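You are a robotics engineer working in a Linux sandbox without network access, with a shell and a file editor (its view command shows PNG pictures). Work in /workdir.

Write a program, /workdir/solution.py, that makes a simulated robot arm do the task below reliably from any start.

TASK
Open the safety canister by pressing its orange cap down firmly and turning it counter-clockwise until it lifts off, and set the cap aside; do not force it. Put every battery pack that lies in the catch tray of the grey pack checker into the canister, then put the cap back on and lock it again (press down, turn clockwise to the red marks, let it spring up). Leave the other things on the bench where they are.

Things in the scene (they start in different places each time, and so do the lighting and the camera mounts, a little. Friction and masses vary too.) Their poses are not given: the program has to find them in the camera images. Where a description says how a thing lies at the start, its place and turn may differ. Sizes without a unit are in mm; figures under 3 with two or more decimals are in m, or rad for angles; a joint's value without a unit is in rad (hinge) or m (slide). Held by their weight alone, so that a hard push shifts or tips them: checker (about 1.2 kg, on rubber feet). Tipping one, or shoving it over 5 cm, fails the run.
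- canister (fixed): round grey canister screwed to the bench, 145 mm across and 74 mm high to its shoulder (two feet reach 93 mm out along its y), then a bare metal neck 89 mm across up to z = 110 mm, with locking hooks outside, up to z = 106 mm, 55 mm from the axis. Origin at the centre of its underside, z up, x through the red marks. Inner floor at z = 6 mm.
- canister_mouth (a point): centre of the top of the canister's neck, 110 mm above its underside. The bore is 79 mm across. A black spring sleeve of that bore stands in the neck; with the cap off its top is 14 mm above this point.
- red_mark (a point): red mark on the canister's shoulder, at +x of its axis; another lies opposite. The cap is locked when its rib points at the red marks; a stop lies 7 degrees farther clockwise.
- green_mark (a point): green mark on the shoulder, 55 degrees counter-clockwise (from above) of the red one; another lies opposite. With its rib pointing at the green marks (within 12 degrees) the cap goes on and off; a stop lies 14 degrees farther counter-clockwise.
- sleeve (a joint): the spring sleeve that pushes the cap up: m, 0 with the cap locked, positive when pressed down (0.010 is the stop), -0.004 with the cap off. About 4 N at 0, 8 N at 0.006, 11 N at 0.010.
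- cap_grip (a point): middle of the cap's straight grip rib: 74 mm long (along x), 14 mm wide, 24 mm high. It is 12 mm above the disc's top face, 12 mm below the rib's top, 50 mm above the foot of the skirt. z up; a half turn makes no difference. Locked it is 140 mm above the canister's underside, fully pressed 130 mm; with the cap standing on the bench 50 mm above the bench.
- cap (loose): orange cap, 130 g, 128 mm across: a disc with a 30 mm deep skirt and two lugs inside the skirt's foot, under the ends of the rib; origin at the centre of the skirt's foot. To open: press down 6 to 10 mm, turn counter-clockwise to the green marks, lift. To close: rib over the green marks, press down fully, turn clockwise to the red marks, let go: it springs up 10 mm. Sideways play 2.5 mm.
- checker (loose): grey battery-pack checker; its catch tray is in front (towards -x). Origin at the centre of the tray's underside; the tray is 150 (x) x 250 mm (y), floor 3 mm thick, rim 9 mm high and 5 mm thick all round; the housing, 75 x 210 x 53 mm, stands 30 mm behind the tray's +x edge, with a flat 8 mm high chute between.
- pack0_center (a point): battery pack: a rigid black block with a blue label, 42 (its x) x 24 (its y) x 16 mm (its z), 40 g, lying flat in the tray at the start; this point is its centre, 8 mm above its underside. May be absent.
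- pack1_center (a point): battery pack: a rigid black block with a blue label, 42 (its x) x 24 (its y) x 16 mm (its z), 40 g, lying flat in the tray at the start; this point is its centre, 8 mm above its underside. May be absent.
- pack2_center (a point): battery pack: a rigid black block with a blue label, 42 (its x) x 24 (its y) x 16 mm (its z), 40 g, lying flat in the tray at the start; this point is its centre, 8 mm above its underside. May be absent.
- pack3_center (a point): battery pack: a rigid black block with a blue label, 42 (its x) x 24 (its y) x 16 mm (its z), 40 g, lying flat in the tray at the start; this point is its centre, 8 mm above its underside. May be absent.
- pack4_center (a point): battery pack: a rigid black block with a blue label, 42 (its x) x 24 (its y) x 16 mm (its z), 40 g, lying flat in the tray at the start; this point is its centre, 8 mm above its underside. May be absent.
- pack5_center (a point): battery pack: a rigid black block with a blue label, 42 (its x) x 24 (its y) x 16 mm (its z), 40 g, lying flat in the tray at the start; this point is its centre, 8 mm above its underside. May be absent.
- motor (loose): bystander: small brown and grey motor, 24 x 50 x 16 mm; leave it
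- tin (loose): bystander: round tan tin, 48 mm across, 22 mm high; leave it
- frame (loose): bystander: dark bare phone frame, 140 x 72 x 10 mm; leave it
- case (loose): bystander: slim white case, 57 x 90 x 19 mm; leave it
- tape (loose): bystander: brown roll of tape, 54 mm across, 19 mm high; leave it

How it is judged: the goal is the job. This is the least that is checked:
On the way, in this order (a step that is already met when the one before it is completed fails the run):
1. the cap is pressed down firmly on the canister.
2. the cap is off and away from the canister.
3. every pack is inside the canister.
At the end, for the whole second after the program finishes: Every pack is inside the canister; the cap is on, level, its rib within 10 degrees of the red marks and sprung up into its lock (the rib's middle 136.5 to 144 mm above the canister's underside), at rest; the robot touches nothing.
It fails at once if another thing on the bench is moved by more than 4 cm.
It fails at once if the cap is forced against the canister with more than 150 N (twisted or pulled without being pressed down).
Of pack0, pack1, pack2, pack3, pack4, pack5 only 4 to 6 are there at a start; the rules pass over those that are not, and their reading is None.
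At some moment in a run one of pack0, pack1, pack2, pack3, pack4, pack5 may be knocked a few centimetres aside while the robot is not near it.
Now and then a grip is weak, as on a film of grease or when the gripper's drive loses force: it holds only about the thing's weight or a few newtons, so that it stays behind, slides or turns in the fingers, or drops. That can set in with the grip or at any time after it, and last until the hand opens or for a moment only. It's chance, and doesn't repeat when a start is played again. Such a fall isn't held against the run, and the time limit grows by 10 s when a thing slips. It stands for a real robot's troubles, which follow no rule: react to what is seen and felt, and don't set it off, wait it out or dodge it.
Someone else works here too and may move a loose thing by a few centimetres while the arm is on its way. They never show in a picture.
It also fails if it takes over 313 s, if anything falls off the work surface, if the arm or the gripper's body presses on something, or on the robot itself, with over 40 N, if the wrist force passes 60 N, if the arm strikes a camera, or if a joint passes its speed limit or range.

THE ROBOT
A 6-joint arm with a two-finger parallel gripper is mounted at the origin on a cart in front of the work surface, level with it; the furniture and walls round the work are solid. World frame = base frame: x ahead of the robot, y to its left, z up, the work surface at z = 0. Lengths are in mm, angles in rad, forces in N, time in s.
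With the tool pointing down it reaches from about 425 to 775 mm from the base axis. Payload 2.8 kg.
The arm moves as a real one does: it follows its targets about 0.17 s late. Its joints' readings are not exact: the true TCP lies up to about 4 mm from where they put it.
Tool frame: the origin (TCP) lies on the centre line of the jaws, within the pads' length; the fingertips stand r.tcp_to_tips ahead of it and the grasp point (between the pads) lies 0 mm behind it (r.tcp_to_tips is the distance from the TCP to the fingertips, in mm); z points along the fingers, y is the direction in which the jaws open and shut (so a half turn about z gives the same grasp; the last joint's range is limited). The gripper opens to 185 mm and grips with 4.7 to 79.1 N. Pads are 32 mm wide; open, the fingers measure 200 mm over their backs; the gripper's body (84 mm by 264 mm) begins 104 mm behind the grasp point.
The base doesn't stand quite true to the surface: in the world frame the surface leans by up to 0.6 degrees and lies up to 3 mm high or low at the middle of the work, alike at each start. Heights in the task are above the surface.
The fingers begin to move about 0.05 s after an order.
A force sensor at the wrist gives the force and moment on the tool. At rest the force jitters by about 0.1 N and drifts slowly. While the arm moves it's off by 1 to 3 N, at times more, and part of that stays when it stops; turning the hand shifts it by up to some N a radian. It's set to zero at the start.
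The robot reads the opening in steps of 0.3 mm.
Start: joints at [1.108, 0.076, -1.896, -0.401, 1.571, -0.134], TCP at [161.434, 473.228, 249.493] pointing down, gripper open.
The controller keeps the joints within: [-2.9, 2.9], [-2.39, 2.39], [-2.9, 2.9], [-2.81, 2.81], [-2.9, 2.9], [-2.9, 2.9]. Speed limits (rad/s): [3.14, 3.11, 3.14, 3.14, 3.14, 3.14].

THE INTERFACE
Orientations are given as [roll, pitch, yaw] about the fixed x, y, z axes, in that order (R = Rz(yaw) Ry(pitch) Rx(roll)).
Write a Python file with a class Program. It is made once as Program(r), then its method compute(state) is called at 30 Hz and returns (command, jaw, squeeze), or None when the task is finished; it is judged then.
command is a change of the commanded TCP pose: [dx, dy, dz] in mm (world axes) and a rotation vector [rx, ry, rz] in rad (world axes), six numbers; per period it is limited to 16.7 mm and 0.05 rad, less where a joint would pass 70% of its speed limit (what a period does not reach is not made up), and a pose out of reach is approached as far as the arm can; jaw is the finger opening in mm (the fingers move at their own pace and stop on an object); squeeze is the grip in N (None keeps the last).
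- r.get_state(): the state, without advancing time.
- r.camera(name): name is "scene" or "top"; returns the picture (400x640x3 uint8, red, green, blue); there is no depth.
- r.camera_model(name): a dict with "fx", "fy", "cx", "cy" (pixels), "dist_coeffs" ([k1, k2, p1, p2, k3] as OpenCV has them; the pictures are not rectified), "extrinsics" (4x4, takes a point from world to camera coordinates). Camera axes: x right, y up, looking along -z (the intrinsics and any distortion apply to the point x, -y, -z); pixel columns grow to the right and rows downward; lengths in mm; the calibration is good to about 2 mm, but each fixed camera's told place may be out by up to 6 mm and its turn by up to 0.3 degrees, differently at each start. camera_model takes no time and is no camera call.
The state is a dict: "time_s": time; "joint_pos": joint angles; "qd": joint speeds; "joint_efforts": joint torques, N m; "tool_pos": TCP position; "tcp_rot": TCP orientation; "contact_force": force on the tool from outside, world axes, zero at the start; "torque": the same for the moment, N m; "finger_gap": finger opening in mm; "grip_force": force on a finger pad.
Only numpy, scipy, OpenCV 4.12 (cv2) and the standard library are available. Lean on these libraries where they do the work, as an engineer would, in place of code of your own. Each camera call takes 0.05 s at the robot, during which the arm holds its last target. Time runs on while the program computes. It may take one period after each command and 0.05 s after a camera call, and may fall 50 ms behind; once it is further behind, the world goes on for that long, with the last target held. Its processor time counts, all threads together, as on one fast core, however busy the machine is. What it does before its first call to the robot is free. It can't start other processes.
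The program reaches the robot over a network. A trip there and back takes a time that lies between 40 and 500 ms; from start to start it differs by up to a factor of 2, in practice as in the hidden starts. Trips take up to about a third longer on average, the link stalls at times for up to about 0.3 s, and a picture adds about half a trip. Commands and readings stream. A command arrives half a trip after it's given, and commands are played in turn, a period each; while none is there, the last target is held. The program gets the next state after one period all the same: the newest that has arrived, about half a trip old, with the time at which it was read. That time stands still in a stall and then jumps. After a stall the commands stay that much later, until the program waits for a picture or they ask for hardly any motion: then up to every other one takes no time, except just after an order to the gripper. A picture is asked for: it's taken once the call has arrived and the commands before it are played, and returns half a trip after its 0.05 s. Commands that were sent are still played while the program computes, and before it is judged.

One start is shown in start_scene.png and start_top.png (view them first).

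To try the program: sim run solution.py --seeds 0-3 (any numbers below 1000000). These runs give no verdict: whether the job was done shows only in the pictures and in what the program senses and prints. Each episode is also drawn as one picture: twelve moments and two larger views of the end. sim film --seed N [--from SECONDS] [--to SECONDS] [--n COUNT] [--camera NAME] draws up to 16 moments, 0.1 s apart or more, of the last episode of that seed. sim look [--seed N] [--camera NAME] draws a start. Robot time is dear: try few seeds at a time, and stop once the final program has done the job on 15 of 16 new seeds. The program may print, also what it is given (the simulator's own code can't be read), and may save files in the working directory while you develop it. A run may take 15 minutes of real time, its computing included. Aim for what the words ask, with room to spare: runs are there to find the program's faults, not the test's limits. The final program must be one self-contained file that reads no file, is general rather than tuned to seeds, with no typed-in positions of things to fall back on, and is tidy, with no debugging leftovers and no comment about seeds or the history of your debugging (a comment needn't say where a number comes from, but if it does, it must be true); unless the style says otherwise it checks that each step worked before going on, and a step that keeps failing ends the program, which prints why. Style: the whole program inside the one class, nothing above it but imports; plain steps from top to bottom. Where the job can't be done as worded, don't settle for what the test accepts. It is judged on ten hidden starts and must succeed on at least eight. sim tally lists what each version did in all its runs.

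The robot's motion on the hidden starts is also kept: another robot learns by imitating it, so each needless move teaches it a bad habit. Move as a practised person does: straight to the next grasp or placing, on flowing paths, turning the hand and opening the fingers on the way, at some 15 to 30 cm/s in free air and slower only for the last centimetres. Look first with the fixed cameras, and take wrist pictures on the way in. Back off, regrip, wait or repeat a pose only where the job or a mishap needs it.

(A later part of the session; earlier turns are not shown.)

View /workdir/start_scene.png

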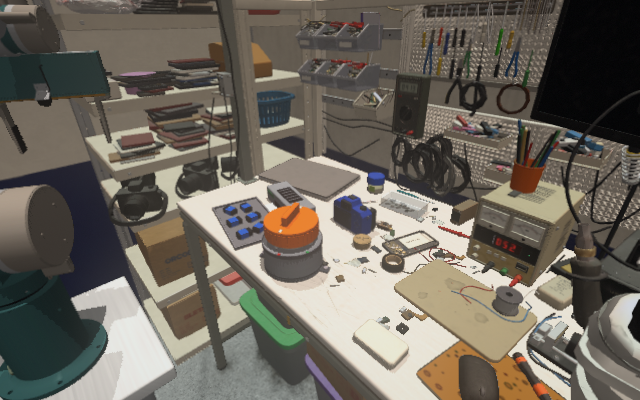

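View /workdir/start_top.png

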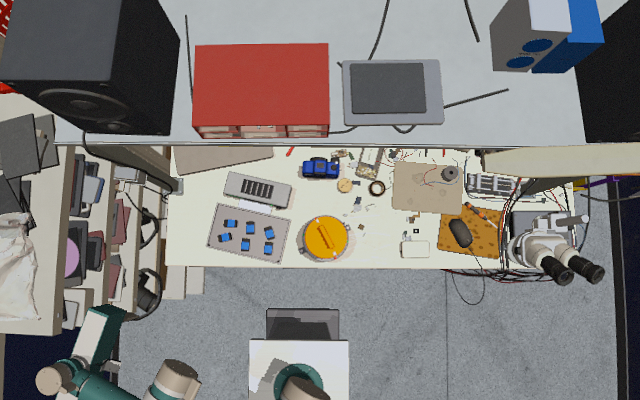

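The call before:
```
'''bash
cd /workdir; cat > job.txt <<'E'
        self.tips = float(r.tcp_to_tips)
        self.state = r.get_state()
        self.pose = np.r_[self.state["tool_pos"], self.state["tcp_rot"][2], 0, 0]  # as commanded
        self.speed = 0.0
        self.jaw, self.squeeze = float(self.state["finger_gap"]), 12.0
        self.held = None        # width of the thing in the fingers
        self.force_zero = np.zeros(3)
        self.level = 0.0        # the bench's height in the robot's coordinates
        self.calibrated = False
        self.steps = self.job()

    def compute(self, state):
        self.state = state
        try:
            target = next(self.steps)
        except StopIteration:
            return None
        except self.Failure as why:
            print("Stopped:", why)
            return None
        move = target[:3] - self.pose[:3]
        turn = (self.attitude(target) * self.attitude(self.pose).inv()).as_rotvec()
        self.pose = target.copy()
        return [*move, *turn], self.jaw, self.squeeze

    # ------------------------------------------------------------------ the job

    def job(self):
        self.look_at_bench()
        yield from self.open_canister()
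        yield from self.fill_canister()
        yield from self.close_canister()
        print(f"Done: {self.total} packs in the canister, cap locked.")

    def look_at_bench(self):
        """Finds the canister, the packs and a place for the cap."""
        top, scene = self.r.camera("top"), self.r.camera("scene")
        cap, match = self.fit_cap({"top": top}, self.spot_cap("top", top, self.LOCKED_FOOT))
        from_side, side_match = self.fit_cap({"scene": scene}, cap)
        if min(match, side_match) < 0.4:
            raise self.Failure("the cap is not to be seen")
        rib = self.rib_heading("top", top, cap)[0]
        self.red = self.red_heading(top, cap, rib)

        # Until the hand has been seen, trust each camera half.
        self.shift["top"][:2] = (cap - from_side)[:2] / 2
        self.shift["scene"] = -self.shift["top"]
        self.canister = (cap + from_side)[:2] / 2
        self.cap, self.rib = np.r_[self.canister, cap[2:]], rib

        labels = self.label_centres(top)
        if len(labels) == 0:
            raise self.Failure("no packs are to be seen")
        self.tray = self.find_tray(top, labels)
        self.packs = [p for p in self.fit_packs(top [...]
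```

View /workdir/t.png

View /workdir/s.png

```text
0 4 [[4, 25], [5, 23], [7, 22], [5, 23]] room 20 [-1. -1.] 0.2/0.1 0.2/0.0 0.4/0.0 0.5/0.1 0.71
1 4 [[13, 32], [4, 27], [3, 20], [5, 23]] room 21 [-0.2 -1. ] 0.4/0.1 0.2/0.1 0.2/0.1 0.2/0.1 0.63
2 5 [[12, 29], [11, 35], [5, 26], [14, 32], [12, 35]] room 9 [-0.4 -0.6] 0.2/0.1 0.2/0.2 - 0.4/0.2 0.2/0.2 0.71
3 4 [[5, 25], [3, 29], [7, 26], [5, 29]] room 20 [ 0.1 -0.4] 0.2/0.1 0.2/0.1 0.2/0.2 0.4/0.1 0.61
4 4 [[4, 27], [5, 22], [7, 21], [6, 22]] room 17 [-1.5 -0.8] 0.4/0.1 0.4/0.1 0.2/0.0 0.4/0.1 0.69
5 6 [[7, 22], [4, 23], [3, 24], [7, 20], [6, 24], [5, 22]] room 13 [-0.9 -0.4] 0.2/0.2 0.4/0.1 0.2/0.1 0.2/0.1 0.2/0.2 0.4/0.1 0.54
6 6 [[4, 21], [3, 17], [7, 14], [7, 30], [4, 20], [8, 15]] room 20 [-0.6 -0.9] 0.2/0.1 0.4/0.1 0.2/0.1 0.2/0.1 0.2/0.0 0.2/0.1 0.74
7 6 [[3, 23], [5, 21], [4, 14], [3, 19], [6, 17], [7, 22]] room 20 [-0.1 -0.4] 0.2/0.1 0.2/0.1 0.2/0.1 0.5/0.1 0.2/0.1 0.2/0.1 0.78
8 6 [[5, 25], [5, 17], [5, 22], [4, 20], [5, 18], [6, 14]] room 18 [-1.4 -1.4] 0.2/0.1 0.4/0.1 0.2/0.1 0.6/0.1 0.2/0.1 0.2/0.1 0.76
9 6 [[3, 24], [4, 27], [5, 26], [5, 18], [5, 25], [5, 28]] room 20 [ 0.4 -1.1] 0.2/0.1 0.2/0.2 0.2/0.1 0.2/0.1 0.2/0.1 0.4/0.1 0.69
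10 4 [[4, 23], [6, 20], [8, 25], [6, 12]] room 18 [-0.9 -1. ] 0.2/0.1 0.2/0.1 0.4/0.1 0.4/0.0 0.70
11 5 [[5, 23], [6, 30], [9, 24], [4, 25], [5, 28]] room 20 [-0.4 -0.1] 0.2/0.1 - 0.5/0.1 0.5/0.2 - 0.77
12 5 [[7, 21], [3, 25], [5, 18], [4, 27], [3, 21]] room 20 [-0.4 -0.4] 0.2/0.1 - 0.2/0.1 - - 0.77
13 5 [[6, 19], [4, 22], [3, 24], [5, 17], [5, 23]] room 20 [-0.4 -0.6] 0.2/0.2 0.2/0.1 0.4/0.1 0.4/0.1 - 0.69
14 6 [[4, 17], [6, 22], [3, 22], [7, 15], [7, 22], [3, 22]] room 20 [-0.4 -0.9] 0.2/0.0 0.2/0.1 0.2/0.0 0.4/0.0 0.2/0.1 0.2/0.0 0.77
15 6 [[3, 24], [6, 16], [4, 19], [6, 21], [4, 22], [8, 22]] room 20 [-0.6 -0.4] 0.4/0.1 0.4/0.1 0.2/0.1 0.2/0.1 0.2/0.1 0.2/0.1 0.63
16 4 [[4, 17], [7, 13], [7, 29], [6, 26]] room 22 [ 0.4 -1.2] 0.2/0.1 0.4/0.1 0.5/0.2 0.2/0.2 0.60
17 6 [[5, 20], [6, 22], [10, 17], [6, 24], [6, 17], [12, 28]] room 21 [ 0. -1.] 0.4/0.1 0.2/0.1 0.2/0.1 0.2/0.1 0.2/0.2 0.4/0.2 0.83
18 4 [[6, 20], [5, 27], [5, 18], [5, 27]] room 20 [-0.1 -0.9] 0.4/0.1 0.2/0.1 0.2/0.1 0.2/0.1 0.70
19 4 [[5, 18], [3, 19], [5, 13], [3, 17]] room 16 [-0.1 -0.4] 0.4/0.1 0.4/0.1 0.2/0.1 0.4/0.1 0.68
20 4 [[7, 31], [8, 31], [11, 33], [9, 32]] room 20 [ 0.  -0.5] 0.4/0.1 0.2/0.1 0.2/0.2 0.2/0.1 0.69
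21 5 [[4, 18], [8, 30], [7, 28], [4, 15], [6, 12]] room 20 [-0.9 -0.9] 0.4/0.1 0.4/0.2 0.5/0.1 0.2/0.1 0.7/0.1 0.70
22 6 [[4, 25], [4, 24], [7, 28], [3, 24], [5, 24], [7, 22]] room 20 [ 0.  -0.5] 0.4/0.0 0.2/0.1 0.4/0.1 0.2/0.1 0.2/0.1 0.2/0.1 0.72
23 4 [[3, 26], [10, 30], [5, 24], [5, 27]] room 11 [-0.9 -0.9] 0.4/0.1 0.2/0.1 0.2/0.1 0.2/0.1 0.69
24 5 [[4, 24], [4, 27], [5, 20], [3, 21], [5, 29]] room 20 [ 0.6 -0.1] 0.2/0.1 0.4/0.1 0.4/0.1 0.4/0.1 0.4/0.2 0.69
25 4 [[6, 22], [4, 26], [13, 26], [5, 27]] room 18 [ 0.5 -0.8] 0.2/0.1 0.4/0.1 0.4/0.1 0.2/0.2 0.72
26 4 [[7, 21], [3, 27], [4, 19], [3, 21]] room 20 [-0.4 -0.4] 0.4/0.1 0.4/0.2 0.2/0.1 0.2/0.1 0.64
27 6 [[6, 15], [8, 28], [4, 27], [6, 19], [4, 20], [5, 23]] room 20 [ 0.4 -0.6] 0.4/0.1 0.4/0.2 0.2/0.1 0.4/0.1 0.2/0.1 - 0.74
28 4 [[9, 24], [7, 25], [7, 19], [5, 21]] room 20 [ 0.4 -1.1] 0.5/0.3 0.4/0.1 0.4/0.1 - 0.63
29 5 [[7, 12], [5, 18], [4, 27], [7, 13], [10, 31]] room 20 [ 0.1 -1.1] 0.2/0.0 0.2/0.0 0.6/0.1 0.2/0.0 0.5/0.1 0.68
30 5 [[3, 24], [3, 26], [3, 28], [6, 28], [8, 28]] room 20 [ 0.4 -0.6] 0.4/0.1 0.4/0.1 0.5/0.1 0.2/0.2 0.2/0.1 0.71
31 4 [[4, 22], [8, 33], [6, 28], [9, 31]] room 20 [-0.8 -0.6] 0.2/0.1 0.2/0.1 0.4/0.2 0.2/0.1 0.67
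32 5 [[6, 20], [4, 22], [8, 13], [8, 21], [5, 20]] room 21 [-0.1 -0.1] 0.2/0.1 0.4/0.1 0.2/0.1 0.2/0.1 0.4/0.1 0.64
33 5 [[6, 29], [5, 21], [6, 24], [5, 27], [4, 22]] room 20 [ 0.2 -0.5] 0.2/0.1 0.2/0.0 0.2/0.0 - 0.2/0.0 0.76
34 5 [[3, 26], [5, 25], [5, 23], [3, 24], [7, 28]] room 20 [ 0.6 -0.4] 0.4/0.1 0.2/0.2 0.4/0.1 0.4/0.2 0.2/0.2 0.72
35 5 [[5, 20], [3, 24], [5, 24], [6, 23], [3, 24]] room 20 [-0.6 -0.6] 0.4/0.1 - 0.2/0.1 0.2/0.1 - 0.72
36 4 [[4, 22], [6, 24], [6, 16], [6, 25]] room 20 [-0.2 -1.1] 0.2/0.1 0.2/0.3 0.2/0.1 0.2/0.1 0.73
37 4 [[6, 27], [5, 27], [6, 25], [6, 22]] room 20 [1.2 0. ] 0.2/0.1 0.6/0.1 0.2/0.1 0.4/0.1 0.72
38 5 [[4, 20], [4, 24], [9, 19], [6, 19], [6, 25]] room 20 [-0.1 -0.6] 0.2/0.1 0.4/0.1 0.2/0.1 0.6/0.1 0.2/0.1 0.75
39 6 [[8, 21], [8, 17], [4, 21], [8, 12], [9, 25], [10, 24]] room 21 [-0.1 -0.1] 0.2/0.1 0.4/0.1 0.2/0.1 0.4/0.1 0.2/0.1 0.4/0.2 0.83
[421.4  60.3 -89.9 -47.8 -92.5 152.6 -10. ] [554.5 351.1  89.4  38.1  90.6 500.2  17. ]
```

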